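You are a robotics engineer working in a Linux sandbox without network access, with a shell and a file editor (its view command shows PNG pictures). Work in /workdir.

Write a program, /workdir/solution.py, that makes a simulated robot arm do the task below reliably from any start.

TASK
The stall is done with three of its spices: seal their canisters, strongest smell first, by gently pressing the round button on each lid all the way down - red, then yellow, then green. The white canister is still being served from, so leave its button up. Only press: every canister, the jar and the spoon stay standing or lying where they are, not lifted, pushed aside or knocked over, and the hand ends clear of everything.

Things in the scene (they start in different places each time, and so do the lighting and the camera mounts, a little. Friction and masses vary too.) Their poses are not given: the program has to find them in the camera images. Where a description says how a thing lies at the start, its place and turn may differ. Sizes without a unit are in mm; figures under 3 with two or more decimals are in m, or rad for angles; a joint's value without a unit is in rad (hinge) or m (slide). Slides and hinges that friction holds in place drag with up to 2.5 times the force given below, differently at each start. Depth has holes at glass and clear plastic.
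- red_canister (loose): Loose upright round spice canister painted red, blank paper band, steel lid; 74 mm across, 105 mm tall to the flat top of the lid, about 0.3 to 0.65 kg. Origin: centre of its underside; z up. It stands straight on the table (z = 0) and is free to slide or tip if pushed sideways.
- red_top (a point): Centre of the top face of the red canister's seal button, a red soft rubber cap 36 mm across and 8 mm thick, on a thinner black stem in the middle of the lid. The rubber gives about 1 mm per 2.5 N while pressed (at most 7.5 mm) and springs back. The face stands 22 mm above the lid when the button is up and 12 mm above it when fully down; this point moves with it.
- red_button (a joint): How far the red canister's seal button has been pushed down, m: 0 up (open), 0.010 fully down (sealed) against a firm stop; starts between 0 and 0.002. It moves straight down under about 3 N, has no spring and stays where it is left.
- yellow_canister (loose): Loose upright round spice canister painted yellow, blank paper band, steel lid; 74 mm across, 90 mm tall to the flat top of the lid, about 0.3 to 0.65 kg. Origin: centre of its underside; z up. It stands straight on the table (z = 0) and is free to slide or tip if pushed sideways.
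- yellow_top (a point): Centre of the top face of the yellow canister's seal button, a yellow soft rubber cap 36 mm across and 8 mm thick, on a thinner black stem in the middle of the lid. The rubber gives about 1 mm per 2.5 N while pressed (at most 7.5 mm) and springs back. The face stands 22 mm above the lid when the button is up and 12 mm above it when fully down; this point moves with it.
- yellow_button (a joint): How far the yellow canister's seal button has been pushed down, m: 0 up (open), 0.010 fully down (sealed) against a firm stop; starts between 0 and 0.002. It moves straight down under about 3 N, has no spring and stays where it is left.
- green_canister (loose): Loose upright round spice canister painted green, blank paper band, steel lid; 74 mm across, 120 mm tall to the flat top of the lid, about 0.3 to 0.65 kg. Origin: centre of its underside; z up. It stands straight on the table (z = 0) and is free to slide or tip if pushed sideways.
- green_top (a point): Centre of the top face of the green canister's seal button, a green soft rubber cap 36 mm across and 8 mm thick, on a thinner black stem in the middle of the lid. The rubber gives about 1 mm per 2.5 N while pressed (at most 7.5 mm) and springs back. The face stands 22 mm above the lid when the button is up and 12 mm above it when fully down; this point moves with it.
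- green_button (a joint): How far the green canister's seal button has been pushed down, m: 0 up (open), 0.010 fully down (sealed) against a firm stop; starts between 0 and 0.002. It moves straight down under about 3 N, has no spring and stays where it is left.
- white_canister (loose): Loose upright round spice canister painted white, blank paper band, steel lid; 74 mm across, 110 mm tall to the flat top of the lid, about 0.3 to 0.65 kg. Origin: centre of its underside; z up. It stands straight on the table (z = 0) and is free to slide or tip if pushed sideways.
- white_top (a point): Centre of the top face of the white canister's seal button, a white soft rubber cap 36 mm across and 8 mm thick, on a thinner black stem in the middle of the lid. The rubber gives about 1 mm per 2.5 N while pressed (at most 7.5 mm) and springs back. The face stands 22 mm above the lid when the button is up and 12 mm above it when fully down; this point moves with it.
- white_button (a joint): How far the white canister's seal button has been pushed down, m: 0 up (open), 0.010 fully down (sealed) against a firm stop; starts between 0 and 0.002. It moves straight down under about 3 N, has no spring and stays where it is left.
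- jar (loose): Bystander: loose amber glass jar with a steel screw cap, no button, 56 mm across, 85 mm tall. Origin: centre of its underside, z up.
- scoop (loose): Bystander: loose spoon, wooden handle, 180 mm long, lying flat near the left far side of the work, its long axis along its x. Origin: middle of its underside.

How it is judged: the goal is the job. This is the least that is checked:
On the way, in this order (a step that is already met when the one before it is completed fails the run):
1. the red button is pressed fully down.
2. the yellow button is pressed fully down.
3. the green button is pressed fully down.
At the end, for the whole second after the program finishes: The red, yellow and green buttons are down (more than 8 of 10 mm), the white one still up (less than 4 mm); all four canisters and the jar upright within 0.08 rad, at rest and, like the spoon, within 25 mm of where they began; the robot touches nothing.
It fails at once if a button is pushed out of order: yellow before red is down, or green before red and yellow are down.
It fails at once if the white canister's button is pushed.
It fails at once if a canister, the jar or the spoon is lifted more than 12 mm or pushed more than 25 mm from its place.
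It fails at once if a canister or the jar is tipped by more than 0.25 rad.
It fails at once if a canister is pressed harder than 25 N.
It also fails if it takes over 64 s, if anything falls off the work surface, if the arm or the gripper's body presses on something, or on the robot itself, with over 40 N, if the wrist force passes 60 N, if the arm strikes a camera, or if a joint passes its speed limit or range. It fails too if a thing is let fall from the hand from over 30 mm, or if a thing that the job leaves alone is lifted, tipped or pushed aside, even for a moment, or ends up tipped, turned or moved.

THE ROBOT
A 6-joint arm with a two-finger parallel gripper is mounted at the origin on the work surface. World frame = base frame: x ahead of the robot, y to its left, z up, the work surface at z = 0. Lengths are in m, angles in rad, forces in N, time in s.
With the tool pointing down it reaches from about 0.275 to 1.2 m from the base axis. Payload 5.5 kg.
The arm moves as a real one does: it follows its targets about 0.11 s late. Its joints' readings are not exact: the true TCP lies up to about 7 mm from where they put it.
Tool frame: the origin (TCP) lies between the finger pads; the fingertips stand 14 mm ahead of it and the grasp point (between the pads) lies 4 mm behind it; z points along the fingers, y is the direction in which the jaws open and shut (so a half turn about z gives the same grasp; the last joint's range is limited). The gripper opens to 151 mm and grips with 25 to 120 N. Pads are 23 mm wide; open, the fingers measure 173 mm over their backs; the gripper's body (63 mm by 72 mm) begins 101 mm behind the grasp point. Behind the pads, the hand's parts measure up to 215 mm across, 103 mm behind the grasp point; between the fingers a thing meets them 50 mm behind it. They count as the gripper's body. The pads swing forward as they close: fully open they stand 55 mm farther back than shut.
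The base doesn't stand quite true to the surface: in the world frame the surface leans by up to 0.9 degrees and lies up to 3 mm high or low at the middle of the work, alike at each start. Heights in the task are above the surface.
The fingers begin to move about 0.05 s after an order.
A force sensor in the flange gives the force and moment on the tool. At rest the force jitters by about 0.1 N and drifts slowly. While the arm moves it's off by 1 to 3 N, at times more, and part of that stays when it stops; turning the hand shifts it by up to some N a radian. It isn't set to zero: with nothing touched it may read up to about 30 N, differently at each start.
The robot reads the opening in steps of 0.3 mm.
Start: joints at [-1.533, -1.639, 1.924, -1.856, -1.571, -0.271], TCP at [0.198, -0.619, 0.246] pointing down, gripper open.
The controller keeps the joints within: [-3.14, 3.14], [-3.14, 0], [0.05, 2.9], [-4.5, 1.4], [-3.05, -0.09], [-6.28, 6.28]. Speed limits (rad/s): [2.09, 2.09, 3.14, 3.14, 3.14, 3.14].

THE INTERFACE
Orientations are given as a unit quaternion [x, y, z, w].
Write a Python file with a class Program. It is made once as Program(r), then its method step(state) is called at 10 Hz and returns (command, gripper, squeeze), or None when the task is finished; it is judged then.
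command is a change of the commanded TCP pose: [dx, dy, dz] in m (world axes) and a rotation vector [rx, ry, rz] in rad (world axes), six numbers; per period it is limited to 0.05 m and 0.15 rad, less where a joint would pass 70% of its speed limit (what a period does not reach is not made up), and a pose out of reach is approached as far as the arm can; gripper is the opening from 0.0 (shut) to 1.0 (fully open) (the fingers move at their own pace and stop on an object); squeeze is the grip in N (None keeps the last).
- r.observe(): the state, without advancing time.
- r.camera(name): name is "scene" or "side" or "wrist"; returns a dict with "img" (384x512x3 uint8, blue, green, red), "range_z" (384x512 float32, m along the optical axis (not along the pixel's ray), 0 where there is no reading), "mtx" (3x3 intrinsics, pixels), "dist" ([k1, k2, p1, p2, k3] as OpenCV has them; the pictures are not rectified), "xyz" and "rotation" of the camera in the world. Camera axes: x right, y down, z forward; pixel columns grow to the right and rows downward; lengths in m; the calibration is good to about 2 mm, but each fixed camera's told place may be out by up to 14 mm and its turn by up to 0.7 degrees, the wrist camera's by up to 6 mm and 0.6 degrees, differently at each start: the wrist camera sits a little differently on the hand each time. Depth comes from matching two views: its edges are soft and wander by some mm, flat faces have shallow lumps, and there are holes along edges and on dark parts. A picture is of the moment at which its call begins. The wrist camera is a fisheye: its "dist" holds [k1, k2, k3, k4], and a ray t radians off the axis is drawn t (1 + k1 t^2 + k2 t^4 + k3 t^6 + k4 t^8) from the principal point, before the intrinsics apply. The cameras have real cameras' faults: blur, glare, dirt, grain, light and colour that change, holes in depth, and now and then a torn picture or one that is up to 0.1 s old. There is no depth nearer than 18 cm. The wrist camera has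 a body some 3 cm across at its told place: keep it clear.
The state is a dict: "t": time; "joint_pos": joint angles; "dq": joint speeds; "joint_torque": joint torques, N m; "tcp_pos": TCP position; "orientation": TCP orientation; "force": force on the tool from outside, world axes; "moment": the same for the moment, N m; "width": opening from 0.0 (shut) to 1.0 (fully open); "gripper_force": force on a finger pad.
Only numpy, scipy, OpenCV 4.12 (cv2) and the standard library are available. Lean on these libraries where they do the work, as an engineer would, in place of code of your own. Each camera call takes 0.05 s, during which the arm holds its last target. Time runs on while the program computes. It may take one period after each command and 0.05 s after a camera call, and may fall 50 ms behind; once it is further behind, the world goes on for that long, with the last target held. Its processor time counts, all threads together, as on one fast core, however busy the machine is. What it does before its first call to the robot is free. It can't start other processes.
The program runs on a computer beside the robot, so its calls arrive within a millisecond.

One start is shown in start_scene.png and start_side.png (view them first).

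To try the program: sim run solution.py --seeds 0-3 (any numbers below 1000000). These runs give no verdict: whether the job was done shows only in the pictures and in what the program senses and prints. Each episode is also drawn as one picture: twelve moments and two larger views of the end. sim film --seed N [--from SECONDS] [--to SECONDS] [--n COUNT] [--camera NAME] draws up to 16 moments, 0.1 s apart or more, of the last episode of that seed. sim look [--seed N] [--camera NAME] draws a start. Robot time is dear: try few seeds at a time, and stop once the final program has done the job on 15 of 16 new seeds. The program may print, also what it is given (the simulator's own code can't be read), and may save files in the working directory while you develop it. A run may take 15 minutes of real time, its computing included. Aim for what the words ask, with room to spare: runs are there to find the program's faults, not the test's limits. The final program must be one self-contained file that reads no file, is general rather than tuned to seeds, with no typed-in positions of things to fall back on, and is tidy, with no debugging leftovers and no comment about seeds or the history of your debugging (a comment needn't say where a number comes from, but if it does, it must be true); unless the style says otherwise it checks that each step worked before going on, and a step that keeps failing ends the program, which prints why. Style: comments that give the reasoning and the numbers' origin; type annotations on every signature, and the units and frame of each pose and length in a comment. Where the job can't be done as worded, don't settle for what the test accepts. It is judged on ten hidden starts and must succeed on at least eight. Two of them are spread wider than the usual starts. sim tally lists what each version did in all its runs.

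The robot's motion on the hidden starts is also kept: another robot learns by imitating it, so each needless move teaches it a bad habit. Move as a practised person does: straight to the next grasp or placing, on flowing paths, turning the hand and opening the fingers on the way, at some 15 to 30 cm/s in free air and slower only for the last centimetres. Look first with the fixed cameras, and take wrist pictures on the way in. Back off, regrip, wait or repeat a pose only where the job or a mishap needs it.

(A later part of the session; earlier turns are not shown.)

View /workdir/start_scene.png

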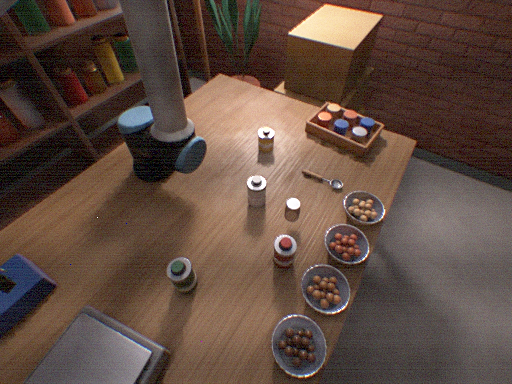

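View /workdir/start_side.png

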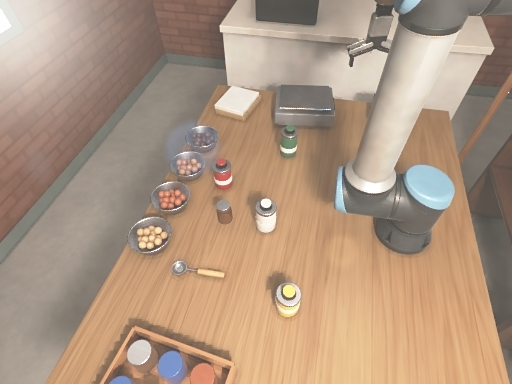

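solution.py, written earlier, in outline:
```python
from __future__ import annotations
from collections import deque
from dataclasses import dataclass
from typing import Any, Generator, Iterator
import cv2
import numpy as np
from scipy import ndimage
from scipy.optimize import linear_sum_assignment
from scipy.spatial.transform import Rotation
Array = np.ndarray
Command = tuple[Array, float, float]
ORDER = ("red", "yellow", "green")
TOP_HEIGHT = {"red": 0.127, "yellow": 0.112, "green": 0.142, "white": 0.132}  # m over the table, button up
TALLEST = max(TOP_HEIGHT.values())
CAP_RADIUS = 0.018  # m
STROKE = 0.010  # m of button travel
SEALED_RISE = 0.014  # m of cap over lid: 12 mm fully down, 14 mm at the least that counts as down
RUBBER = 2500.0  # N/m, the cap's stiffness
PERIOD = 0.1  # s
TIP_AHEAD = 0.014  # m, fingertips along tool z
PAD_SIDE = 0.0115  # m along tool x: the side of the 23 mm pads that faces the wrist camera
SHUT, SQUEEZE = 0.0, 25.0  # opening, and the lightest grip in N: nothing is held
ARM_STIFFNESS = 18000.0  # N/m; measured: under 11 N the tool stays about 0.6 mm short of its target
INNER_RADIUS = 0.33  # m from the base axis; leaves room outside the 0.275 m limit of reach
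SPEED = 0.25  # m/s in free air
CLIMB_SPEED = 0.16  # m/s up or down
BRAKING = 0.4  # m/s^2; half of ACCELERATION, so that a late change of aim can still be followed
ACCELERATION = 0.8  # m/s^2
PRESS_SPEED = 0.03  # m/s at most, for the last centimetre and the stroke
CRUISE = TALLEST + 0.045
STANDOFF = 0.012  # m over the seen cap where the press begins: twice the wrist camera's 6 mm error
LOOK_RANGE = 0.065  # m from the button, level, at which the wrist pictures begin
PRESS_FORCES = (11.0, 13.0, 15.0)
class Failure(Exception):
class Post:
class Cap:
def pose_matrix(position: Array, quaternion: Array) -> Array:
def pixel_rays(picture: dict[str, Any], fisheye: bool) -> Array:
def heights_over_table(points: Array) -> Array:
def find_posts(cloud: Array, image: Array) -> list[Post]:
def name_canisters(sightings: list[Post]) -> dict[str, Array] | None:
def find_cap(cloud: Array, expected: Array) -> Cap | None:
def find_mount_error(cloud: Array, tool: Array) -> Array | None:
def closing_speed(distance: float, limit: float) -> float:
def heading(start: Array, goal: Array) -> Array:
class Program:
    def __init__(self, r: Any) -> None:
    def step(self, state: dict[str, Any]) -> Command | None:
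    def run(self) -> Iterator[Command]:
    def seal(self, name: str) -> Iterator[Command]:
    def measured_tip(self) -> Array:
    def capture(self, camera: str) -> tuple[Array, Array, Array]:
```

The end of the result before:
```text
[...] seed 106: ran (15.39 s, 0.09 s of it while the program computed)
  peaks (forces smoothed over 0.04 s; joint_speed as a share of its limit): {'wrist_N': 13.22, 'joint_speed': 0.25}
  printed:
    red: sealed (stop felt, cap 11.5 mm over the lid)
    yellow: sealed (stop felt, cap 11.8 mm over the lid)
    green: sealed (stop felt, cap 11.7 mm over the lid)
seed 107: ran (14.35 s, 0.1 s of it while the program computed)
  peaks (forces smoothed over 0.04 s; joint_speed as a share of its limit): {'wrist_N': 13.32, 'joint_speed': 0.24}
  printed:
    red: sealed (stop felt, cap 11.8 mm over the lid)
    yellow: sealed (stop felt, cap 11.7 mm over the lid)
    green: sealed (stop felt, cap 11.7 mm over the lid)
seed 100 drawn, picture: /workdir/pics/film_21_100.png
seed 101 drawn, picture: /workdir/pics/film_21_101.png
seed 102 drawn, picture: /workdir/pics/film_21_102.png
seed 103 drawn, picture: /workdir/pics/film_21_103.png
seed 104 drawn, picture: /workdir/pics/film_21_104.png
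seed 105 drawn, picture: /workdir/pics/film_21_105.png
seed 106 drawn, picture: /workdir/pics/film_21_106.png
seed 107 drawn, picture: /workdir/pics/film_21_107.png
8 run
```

```bash
cd /workdir; cat > dev/mont.py <<'E'
import cv2,sys,glob,numpy as np
rows=[]
for s in sys.argv[2:]:
    im=cv2.imread(glob.glob(f'pics/film_*_{s}.png')[0])
    t=[cv2.resize(im[225*(i//4)+45:225*(i//4)+205,300*(i%4)+70:300*(i%4)+200],None,fx=1.45,fy=1.45,interpolation=cv2.INTER_CUBIC) for i in range(12)]
    g=np.vstack([np.hstack(t[:6]),np.hstack(t[6:])])
    e=cv2.resize(im[675+110:675+400,600+160:600+470],(496,g.shape[0]),interpolation=cv2.INTER_CUBIC)
    w=cv2.resize(im[675:675+340,80:520],(400,g.shape[0]))
    r=np.hstack([g,e,w]);cv2.putText(r,s,(3,20),0,0.7,(0,255,255),2);rows.append(r)
cv2.imwrite(sys.argv[1],np.vstack(rows))
E
python3 dev/mont.py pics/m1.png 100 101 102 103; python3 dev/mont.py pics/m2.png 104 105 106 107
```

View /workdir/pics/m1.png

View /workdir/pics/m2.png

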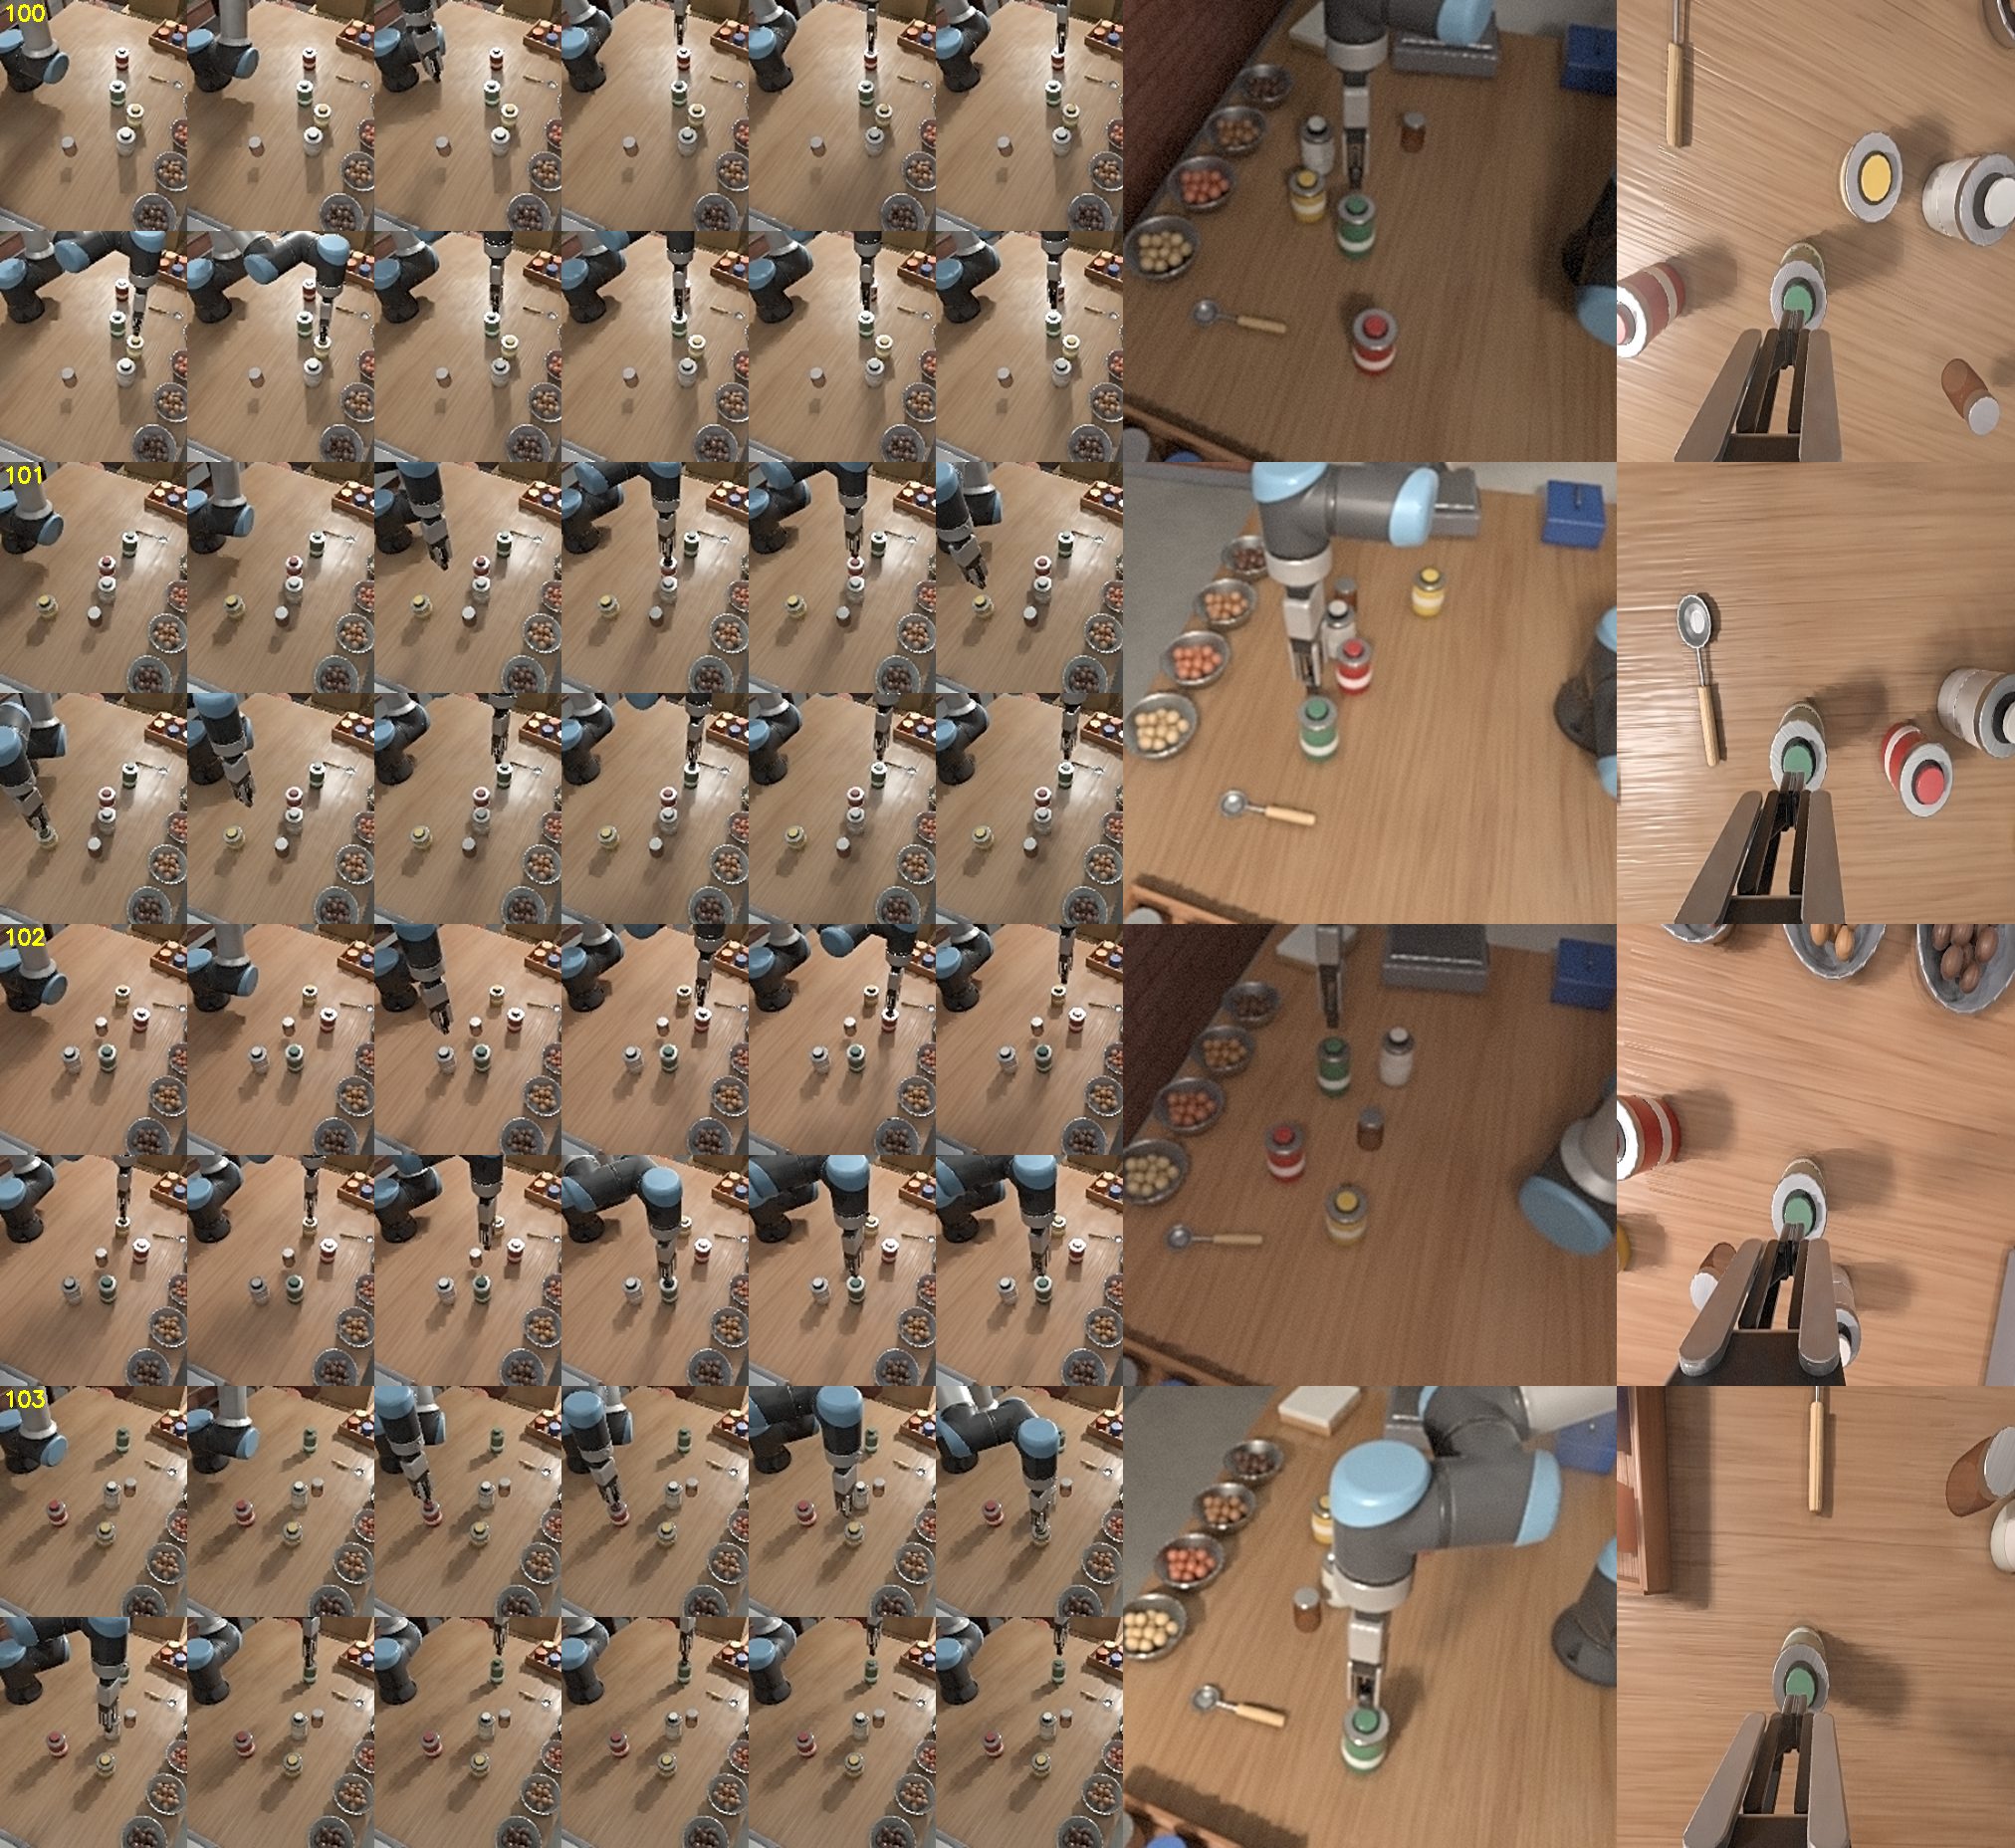

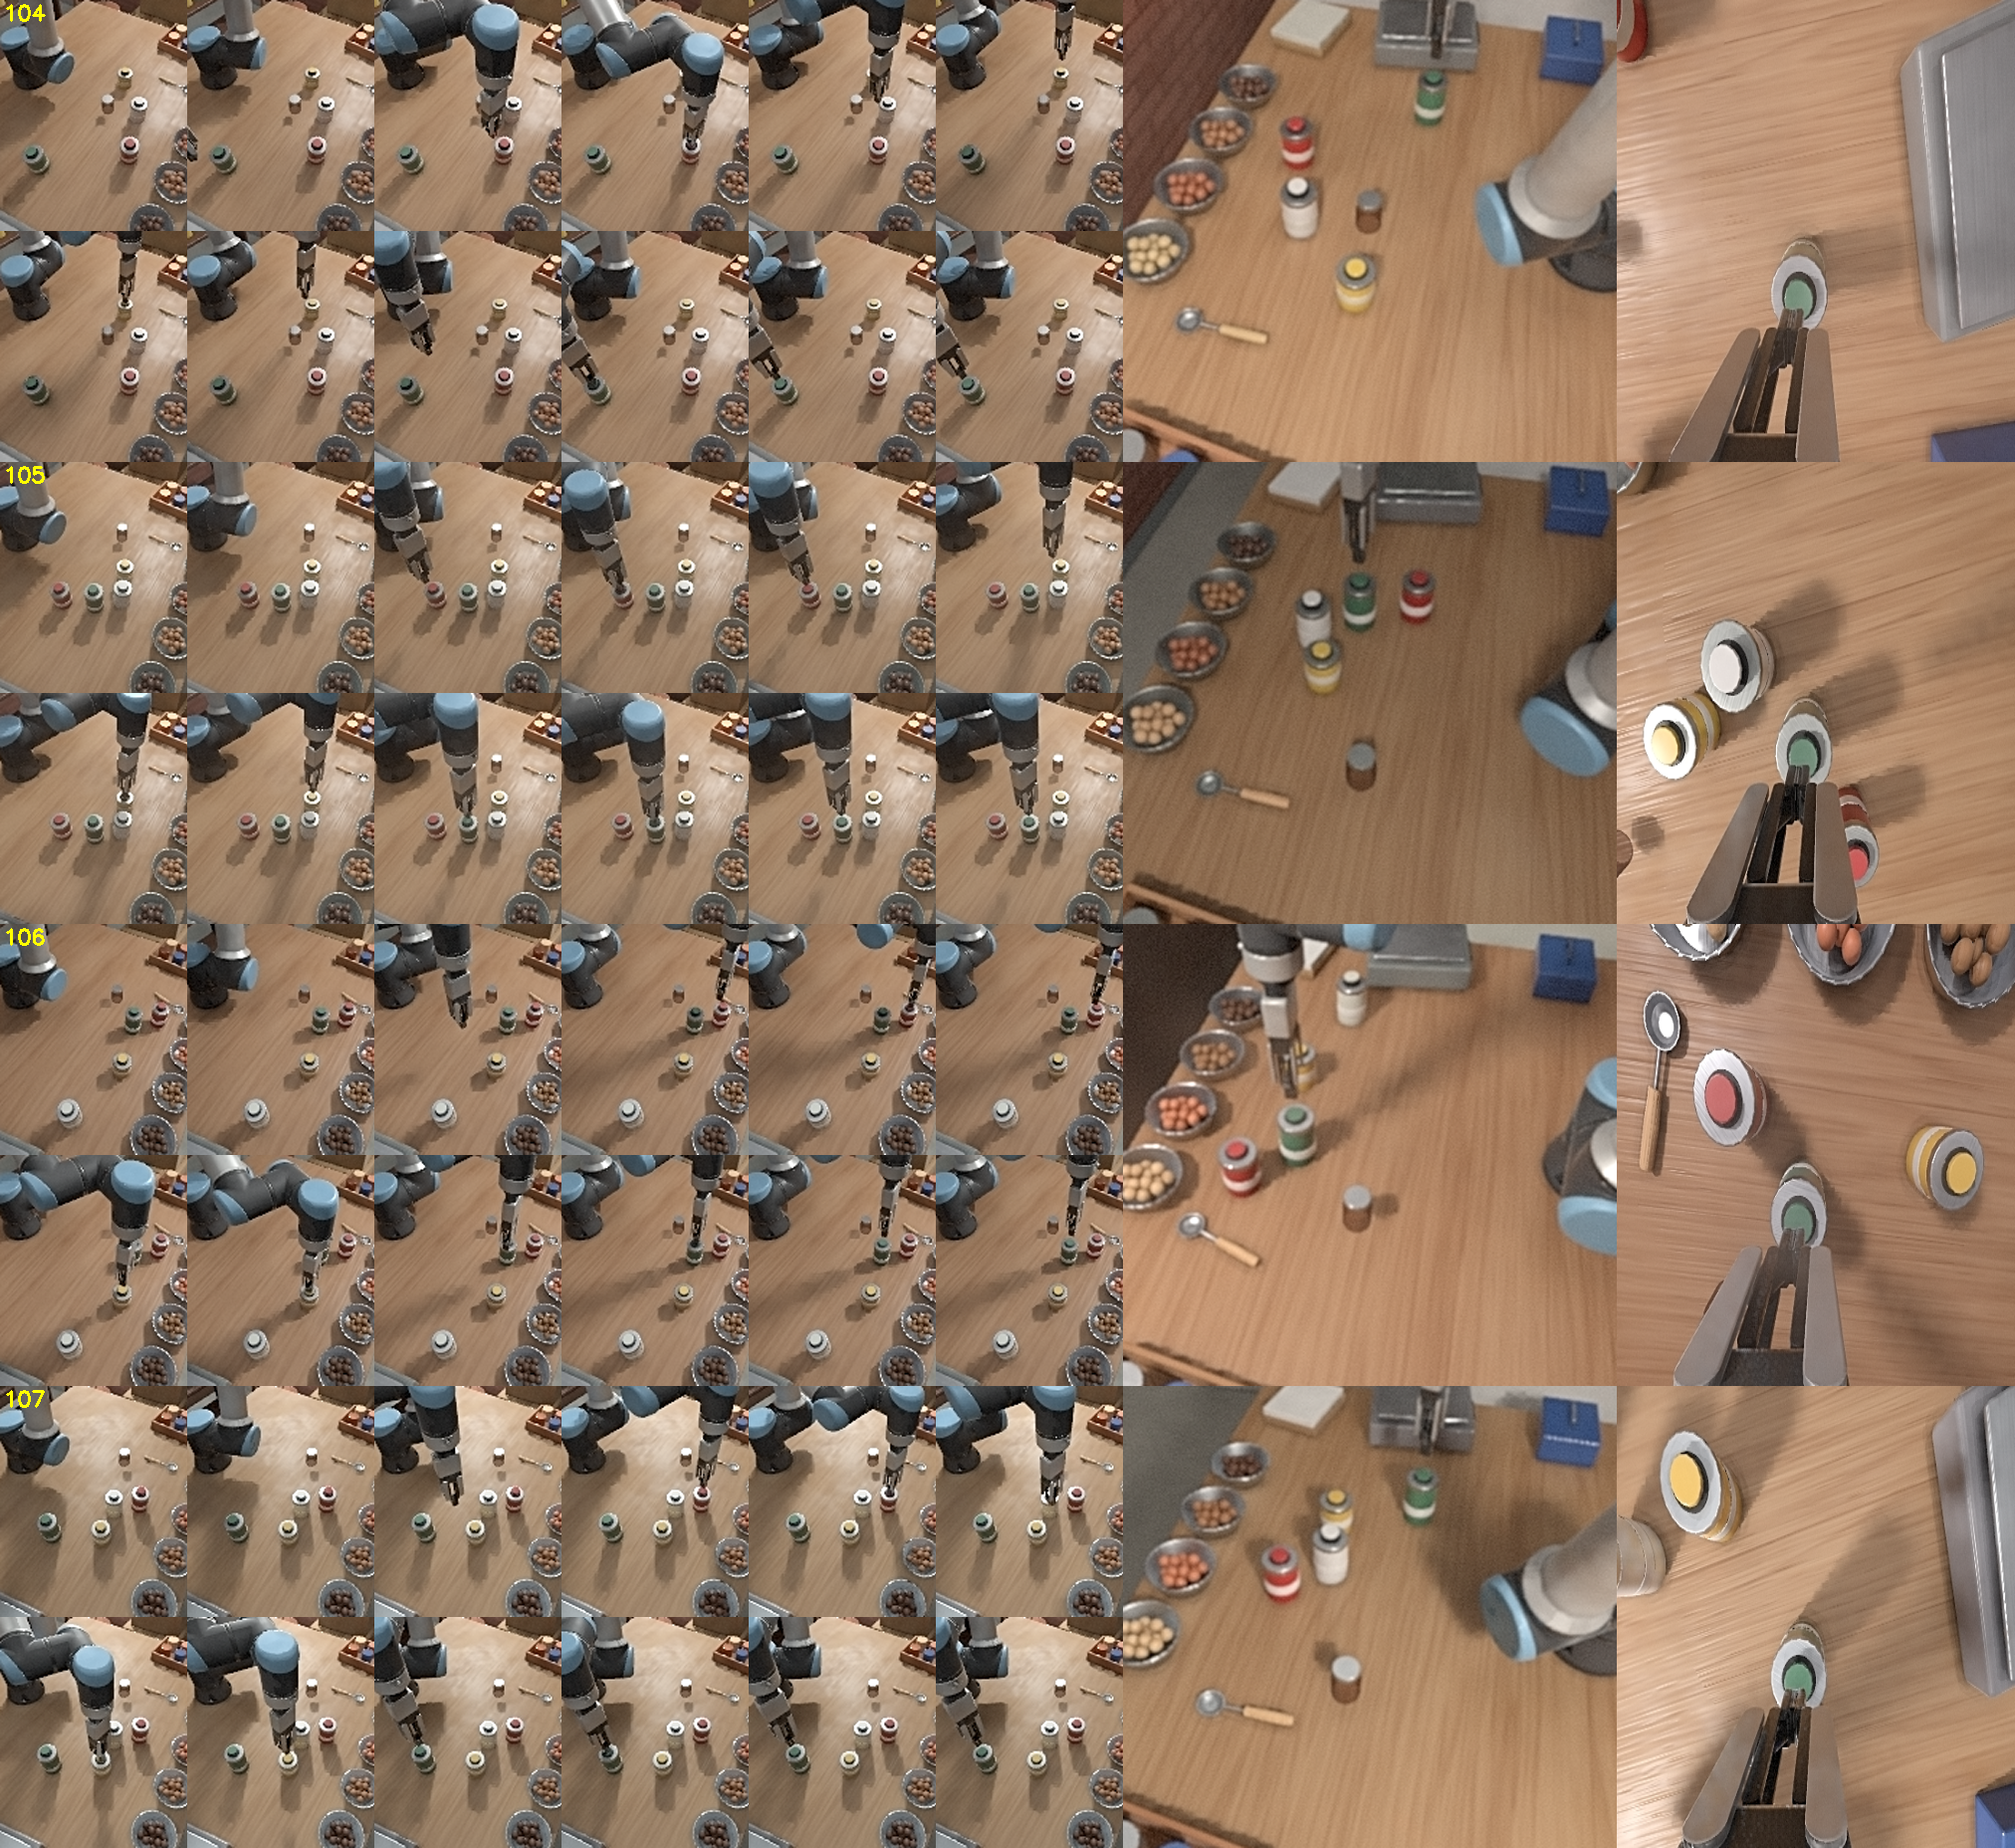

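```bash
cd /workdir; cat > dev/kin.py <<'E'
import sys,numpy as np
sys.path.insert(0,'.');import solution as S
from scipy.spatial.transform import Rotation as R
rng=np.random.default_rng(0);res=[]
S.print=lambda *a:out.append(a[0])
for n in range(400):
    while True:
        xy=rng.uniform([0.28,-0.45],[0.78,0.48],(4,2))
        D=np.linalg.norm(xy[:,None]-xy,axis=2)+np.eye(4)
        if D.min()>0.085 and np.linalg.norm(xy,axis=1).min()>0.31:break
    true={k:np.r_[p,h+rng.uniform(-.008,.008)] for (k,h),p in zip(S.TOP_HEIGHT.items(),xy)};down=dict.fromkeys(true,0.);out=[]
    e=rng.uniform(-.012,.012,3)
    class P(S.Program):
        def capture(s,c):return None,None,np.eye(4)
        def survey(s):return {k:v+e+rng.uniform(-.005,.005,3) for k,v in true.items()}
        def look(s,k):return S.Cap(true[k]-[0,0,down[k]]+rng.normal(0,.0006,3),0.022-down[k],0.9)
    p=P(None);pos=np.array([.198,-.619,.232]);cmd=pos.copy();rot=R.from_quat([.807,-.59,0,0]);clear=1;rmin=1;w=0;j1=0;t=0
    while True:
        F=0
        for k,v in true.items():
            d=np.linalg.norm(v[:2]-pos[:2])
            if d<0.006:
                down[k]=max(down[k],min(.01,v[2]-pos[2]-.002));F=max(F,(v[2]-down[k]-pos[2])*2500)
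            elif d<0.05 and k!=next((q for q in S.ORDER if down[q]<.01),None) and down[k]==0: clear=min(clear,pos[2]-v[2])
        c=p.step({'tcp_pos':pos+[0,0,.014],'orientation':rot.as_quat(),'force':np.array([0,0,F]),'width':0.})
        if c is None:break
        new=.2*(cmd+c[0][:3])+.6*cmd+.2*pos;cmd=cmd+c[0][:3];rot=R.from_rotvec(c[0][3:])*rot
        j1=max(j1,abs(np.arctan2(new[1],new[0])-np.arctan2(pos[1],pos[0]))*10);pos=new;t+=.1
        rmin=min(rmin,np.linalg.norm(cmd[:2]));w=max(w,abs(c[0][5]))
    res.append((len(out)==3 and all(': sealed' in o for o in out) and down['white']==0,clear,rmin,w,j1,t))
r=np.array(res);print('ok',r[:,0].sum(),'min clearance',r[:,1].min(),'min radius',r[:,2].min(),'max turn',r[:,3].max(),'base rate',r[:,4].max(),'tmax',r[:,5].max())
E
python3 dev/kin.py
```

```text
ok 400.0 min clearance 0.03555501896412694 min radius 0.3117265591884813 max turn 0.12 base rate 0.8010918771257727 tmax 18.29999999999999
```

```bash
cd /workdir; sim run solution.py --seeds 108-115 | grep -v drawn; python3 dev/mont.py pics/m1.png 108 109 110 111; python3 dev/mont.py pics/m2.png 112 113 114 115; sim tally
```

View /workdir/pics/m1.png

View /workdir/pics/m2.png

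```text
seed 108: ran (13.47 s, 0.68 s of it while the program computed)
  peaks (forces smoothed over 0.04 s; joint_speed as a share of its limit): {'wrist_N': 13.17, 'joint_speed': 0.29}
  printed:
    red: sealed (stop felt, cap 11.6 mm over the lid)
    yellow: sealed (stop felt, cap 11.9 mm over the lid)
    green: sealed (stop felt, cap 11.9 mm over the lid)
seed 109: ran (16.69 s, 0.64 s of it while the program computed)
  peaks (forces smoothed over 0.04 s; joint_speed as a share of its limit): {'wrist_N': 12.61, 'joint_speed': 0.39}
  printed:
    red: sealed (stop felt, cap 11.6 mm over the lid)
    yellow: sealed (stop felt, cap 11.7 mm over the lid)
    green: sealed (stop felt, cap 11.7 mm over the lid)
seed 110: ran (15.77 s, 0.67 s of it while the program computed)
  peaks (forces smoothed over 0.04 s; joint_speed as a share of its limit): {'wrist_N': 12.98, 'joint_speed': 0.29}
  printed:
    red: sealed (stop felt, cap 11.5 mm over the lid)
    yellow: sealed (stop felt, cap 11.9 mm over the lid)
    green: sealed (stop felt, cap 11.7 mm over the lid)
seed 111: ran (12.6 s, 0.4 s of it while the program computed)
  peaks (forces smoothed over 0.04 s; joint_speed as a share of its limit): {'wrist_N': 12.84, 'joint_speed': 0.22}
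  printed:
    red: sealed (stop felt, cap 11.4 mm over the lid)
    yellow: sealed (stop felt, cap 11.6 mm over the lid)
    green: sealed (stop felt, cap 11.6 mm over the lid)
seed 112: ran (15.65 s, 0.05 s of it while the program computed)
  peaks (forces smoothed over 0.04 s; joint_speed as a share of its limit): {'wrist_N': 13.54, 'joint_speed': 0.27}
  printed:
    red: sealed (stop felt, cap 11.7 mm over the lid)
    yellow: sealed (stop felt, cap 11.8 mm over the lid)
    green: sealed (stop felt, cap 11.7 mm over the lid)
seed 113: ran (12.0 s)
  peaks (forces smoothed over 0.04 s; joint_speed as a share of its limit): {'wrist_N': 13.84, 'joint_speed': 0.28}
  printed:
    red: sealed (stop felt, cap 11.7 mm over the lid)
    yellow: sealed (stop felt, cap 12.0 mm over the lid)
    green: sealed (stop felt, cap 11.9 mm over the lid)
seed 114: ran (13.52 s, 0.12 s of it while the program computed)
  peaks (forces smoothed over 0.04 s; joint_speed as a share of its limit): {'wrist_N': 12.71, 'joint_speed': 0.28}
  printed:
    red: sealed (stop felt, cap 11.7 mm over the lid)
    yellow: sealed (stop felt, cap 11.8 mm over the lid)
    green: sealed (stop felt, cap 11.9 mm over the lid)
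seed 115: ran (14.97 s, 0.38 s of it while the program computed)
  peaks (forces smoothed over 0.04 s; joint_speed as a share of its limit): {'wrist_N': 12.63, 'joint_speed': 0.28}
  printed:
    red: sealed (stop felt, cap 11.7 mm over the lid)
    yellow: sealed (stop felt, cap 11.7 mm over the lid)
    green: sealed (stop felt, cap 11.7 mm over the lid)
8 run
version 1, dev/grab.py: 6 runs, on seeds 0-5; peak wrist force 0 N, highest fall 0 mm, largest shift of a thing to be left alone 0 mm
version 2, dev/hover.py: 1 runs, on seeds 0; peak wrist force 3 N, highest fall 0 mm, largest shift of a thing to be left alone 0 mm
version 3, dev/dbg.py: 1 runs, on seeds 0; peak wrist force 12 N, highest fall 0 mm, largest shift of a thing to be left alone 0 mm
version 4, dev/dbg.py: 4 runs, on seeds 1-4; peak wrist force 14 N, highest fall 0 mm, largest shift of a thing to be left alone 0 mm
version 5, dev/dbgf.py: 1 runs, on seeds 5; peak wrist force 15 N, highest fall 0 mm, largest shift of a thing to be left alone 0 mm
version 6, solution.py as it stands: 16 runs, on seeds 100-115; peak wrist force 14 N, highest fall 0 mm, largest shift of a thing to be left alone 0 mm
```

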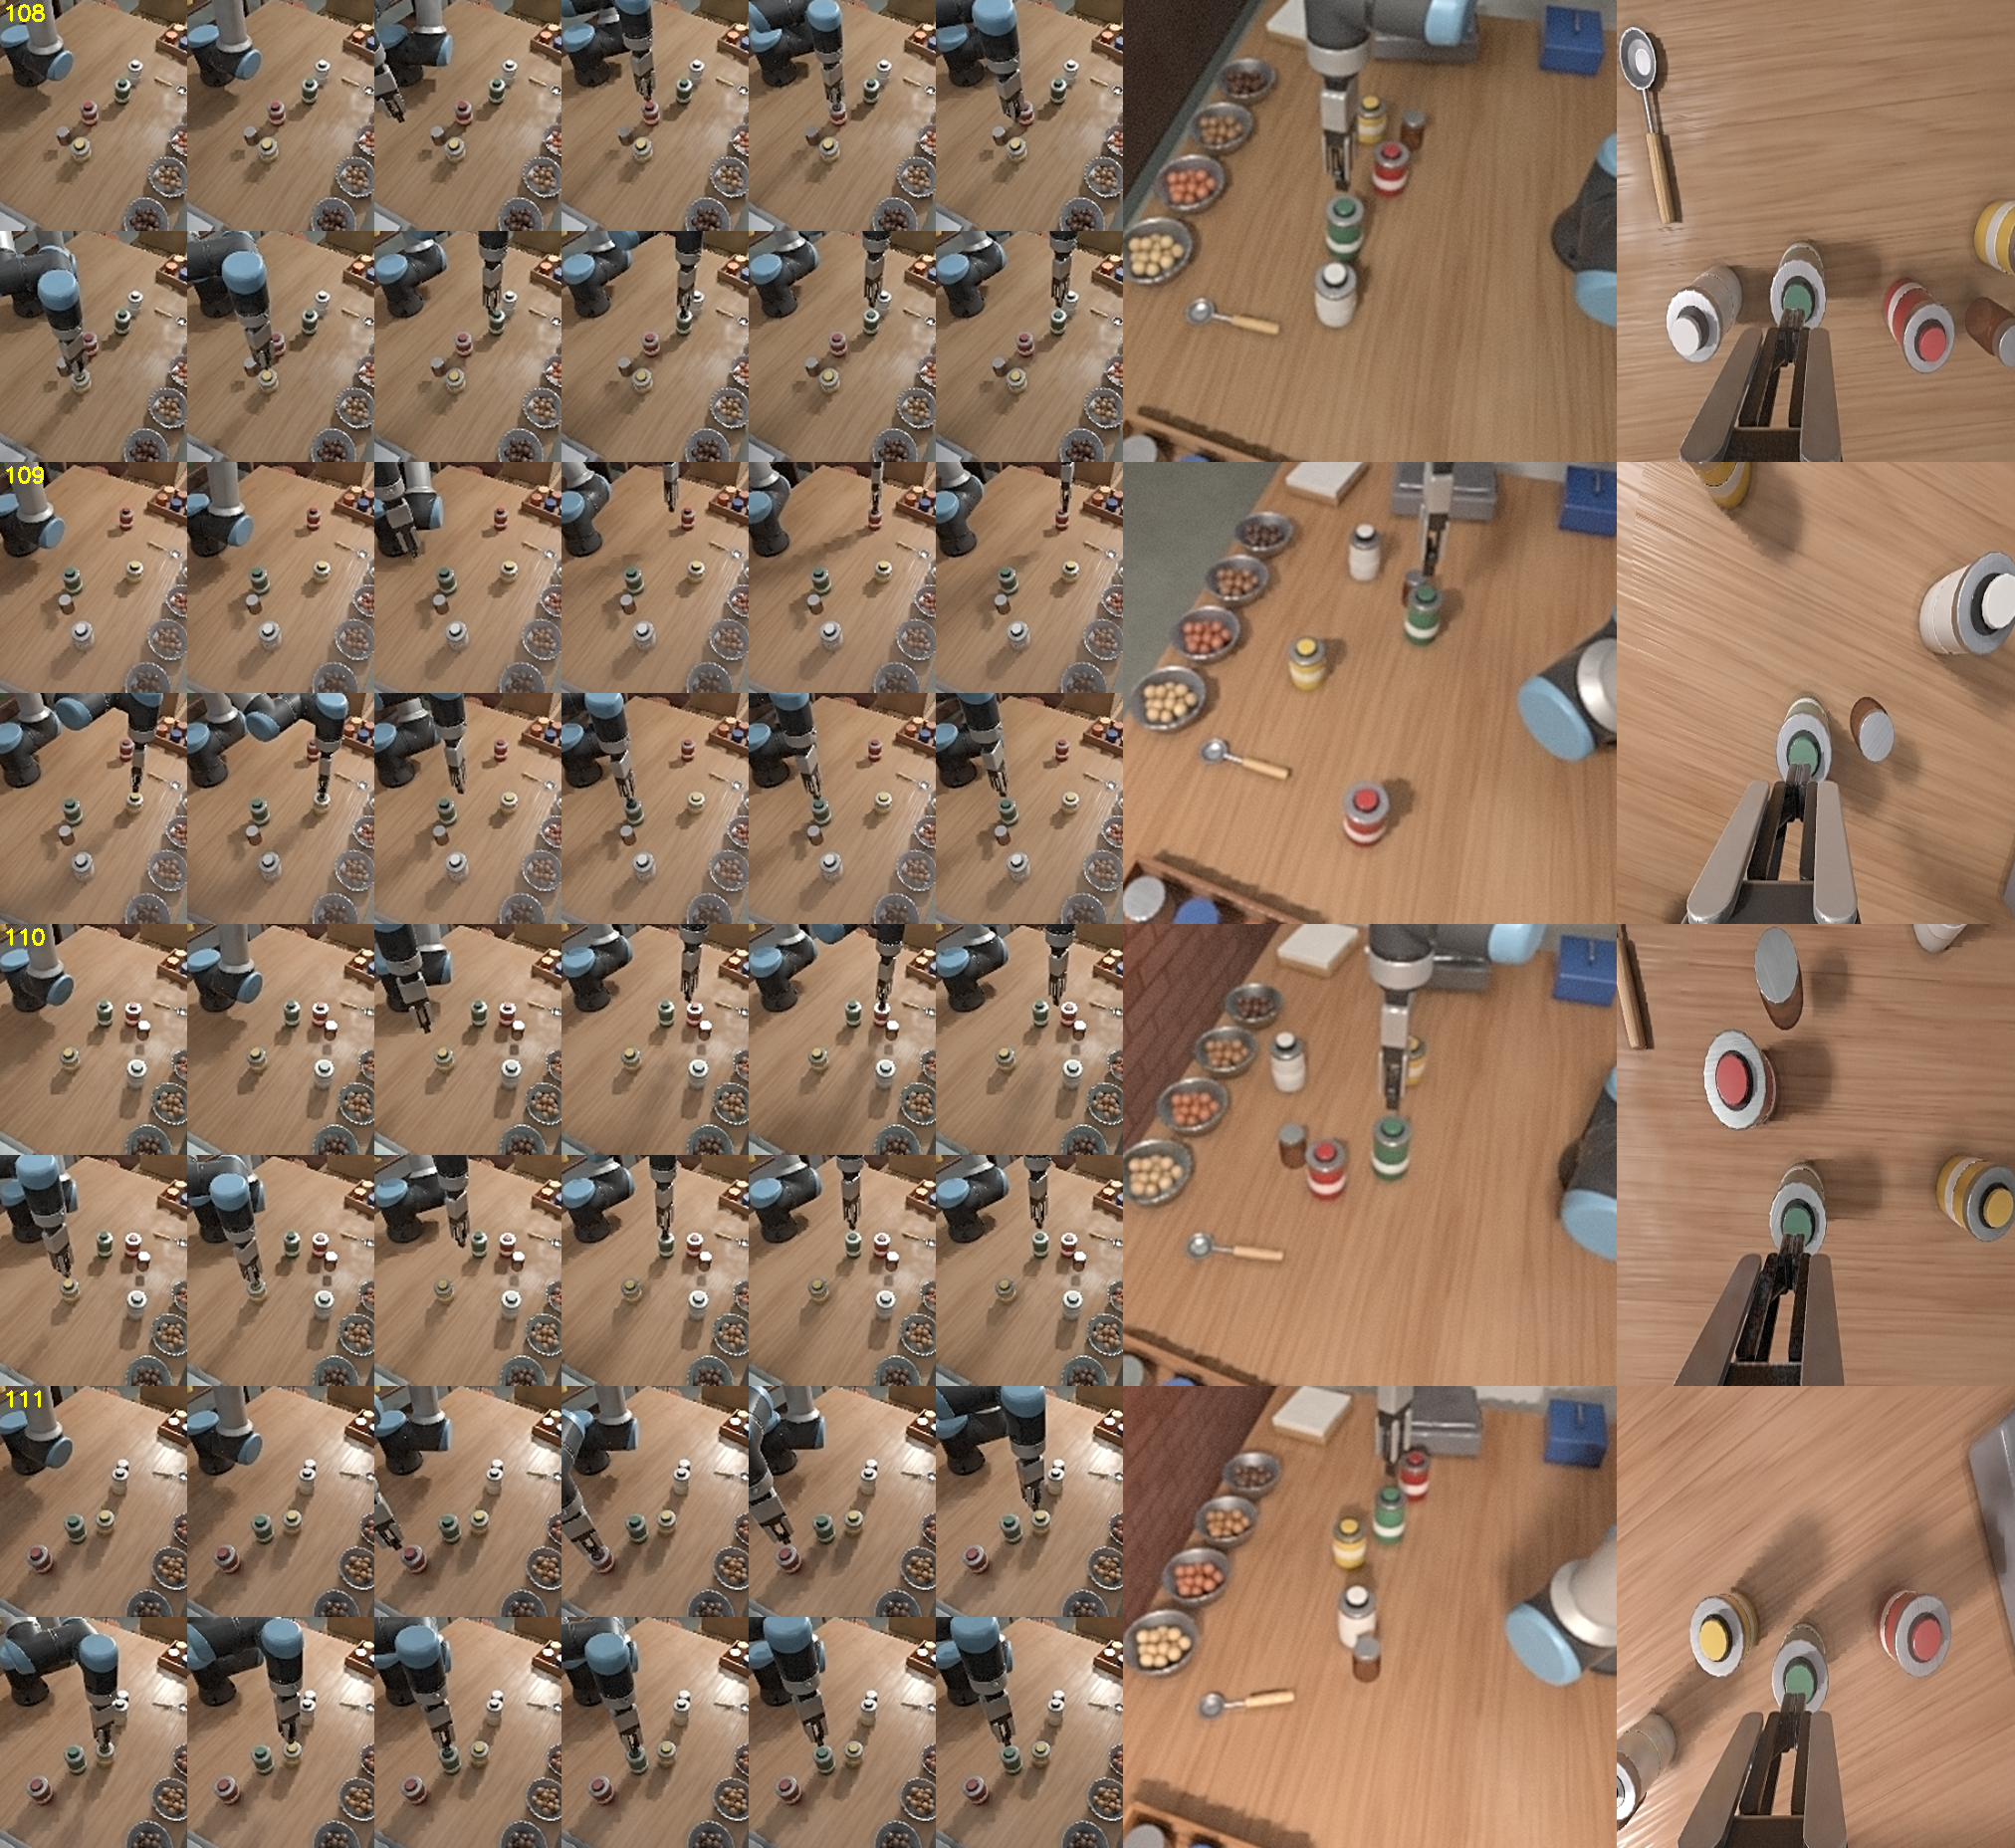

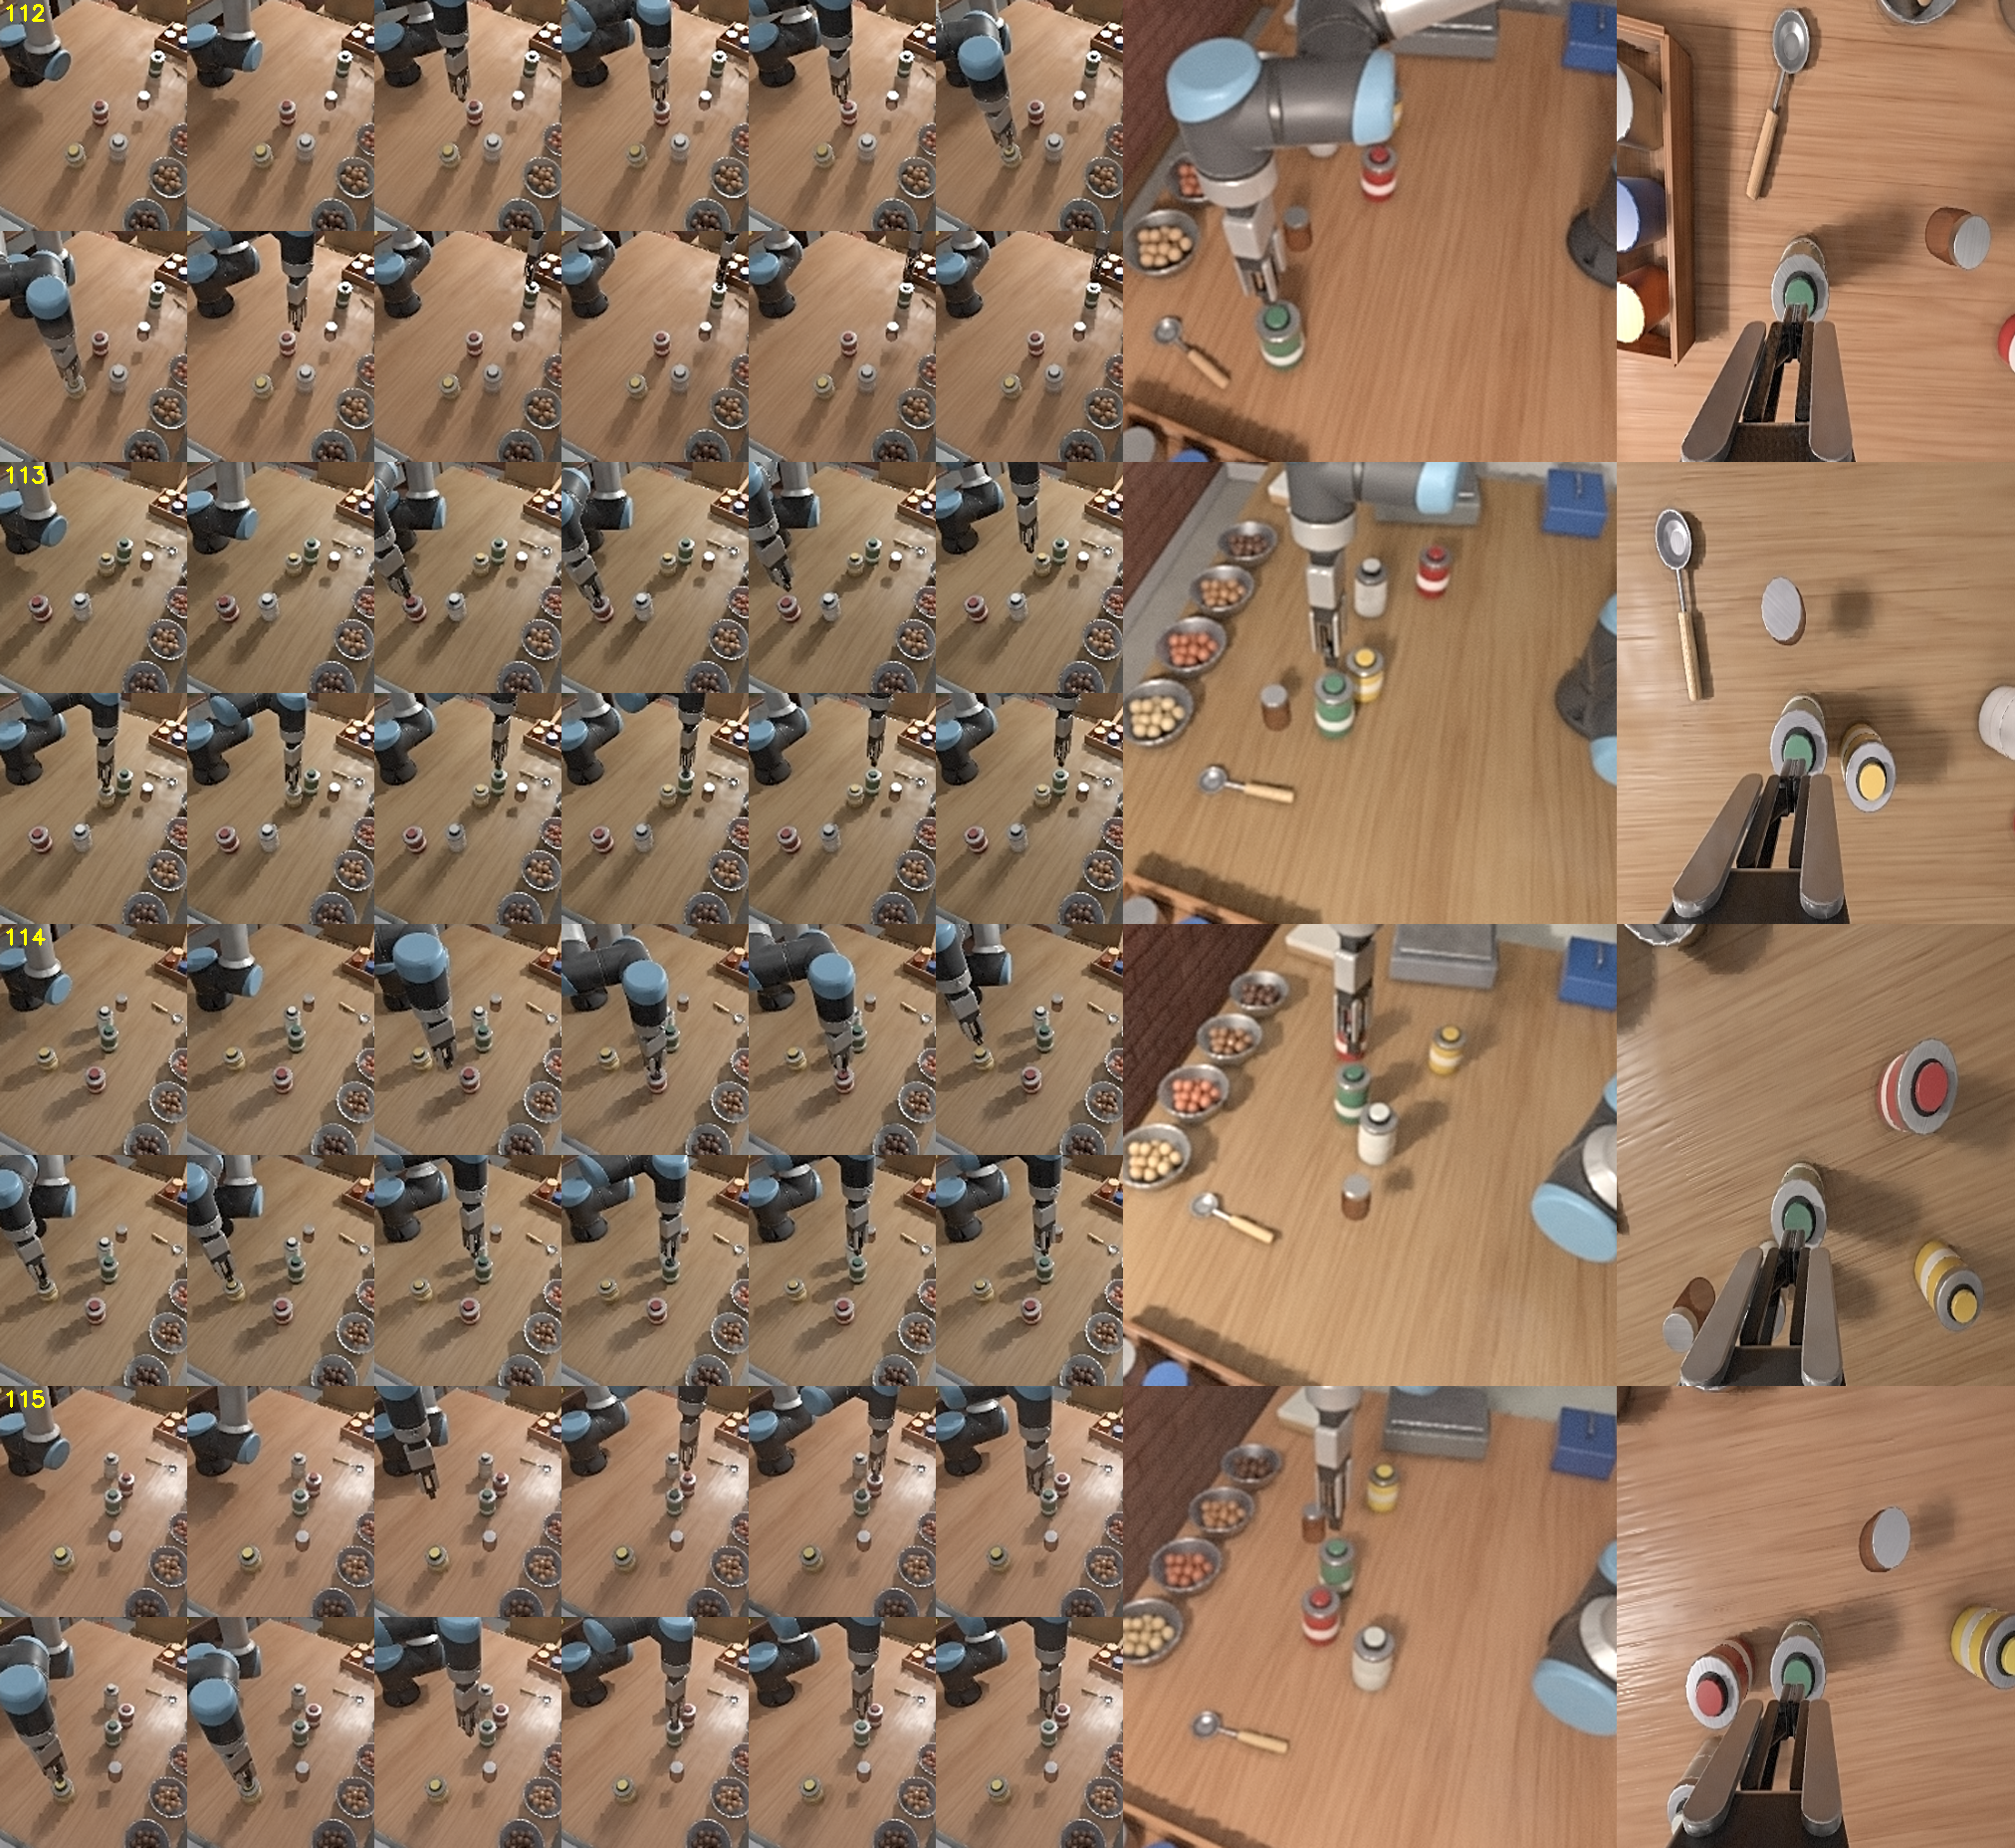

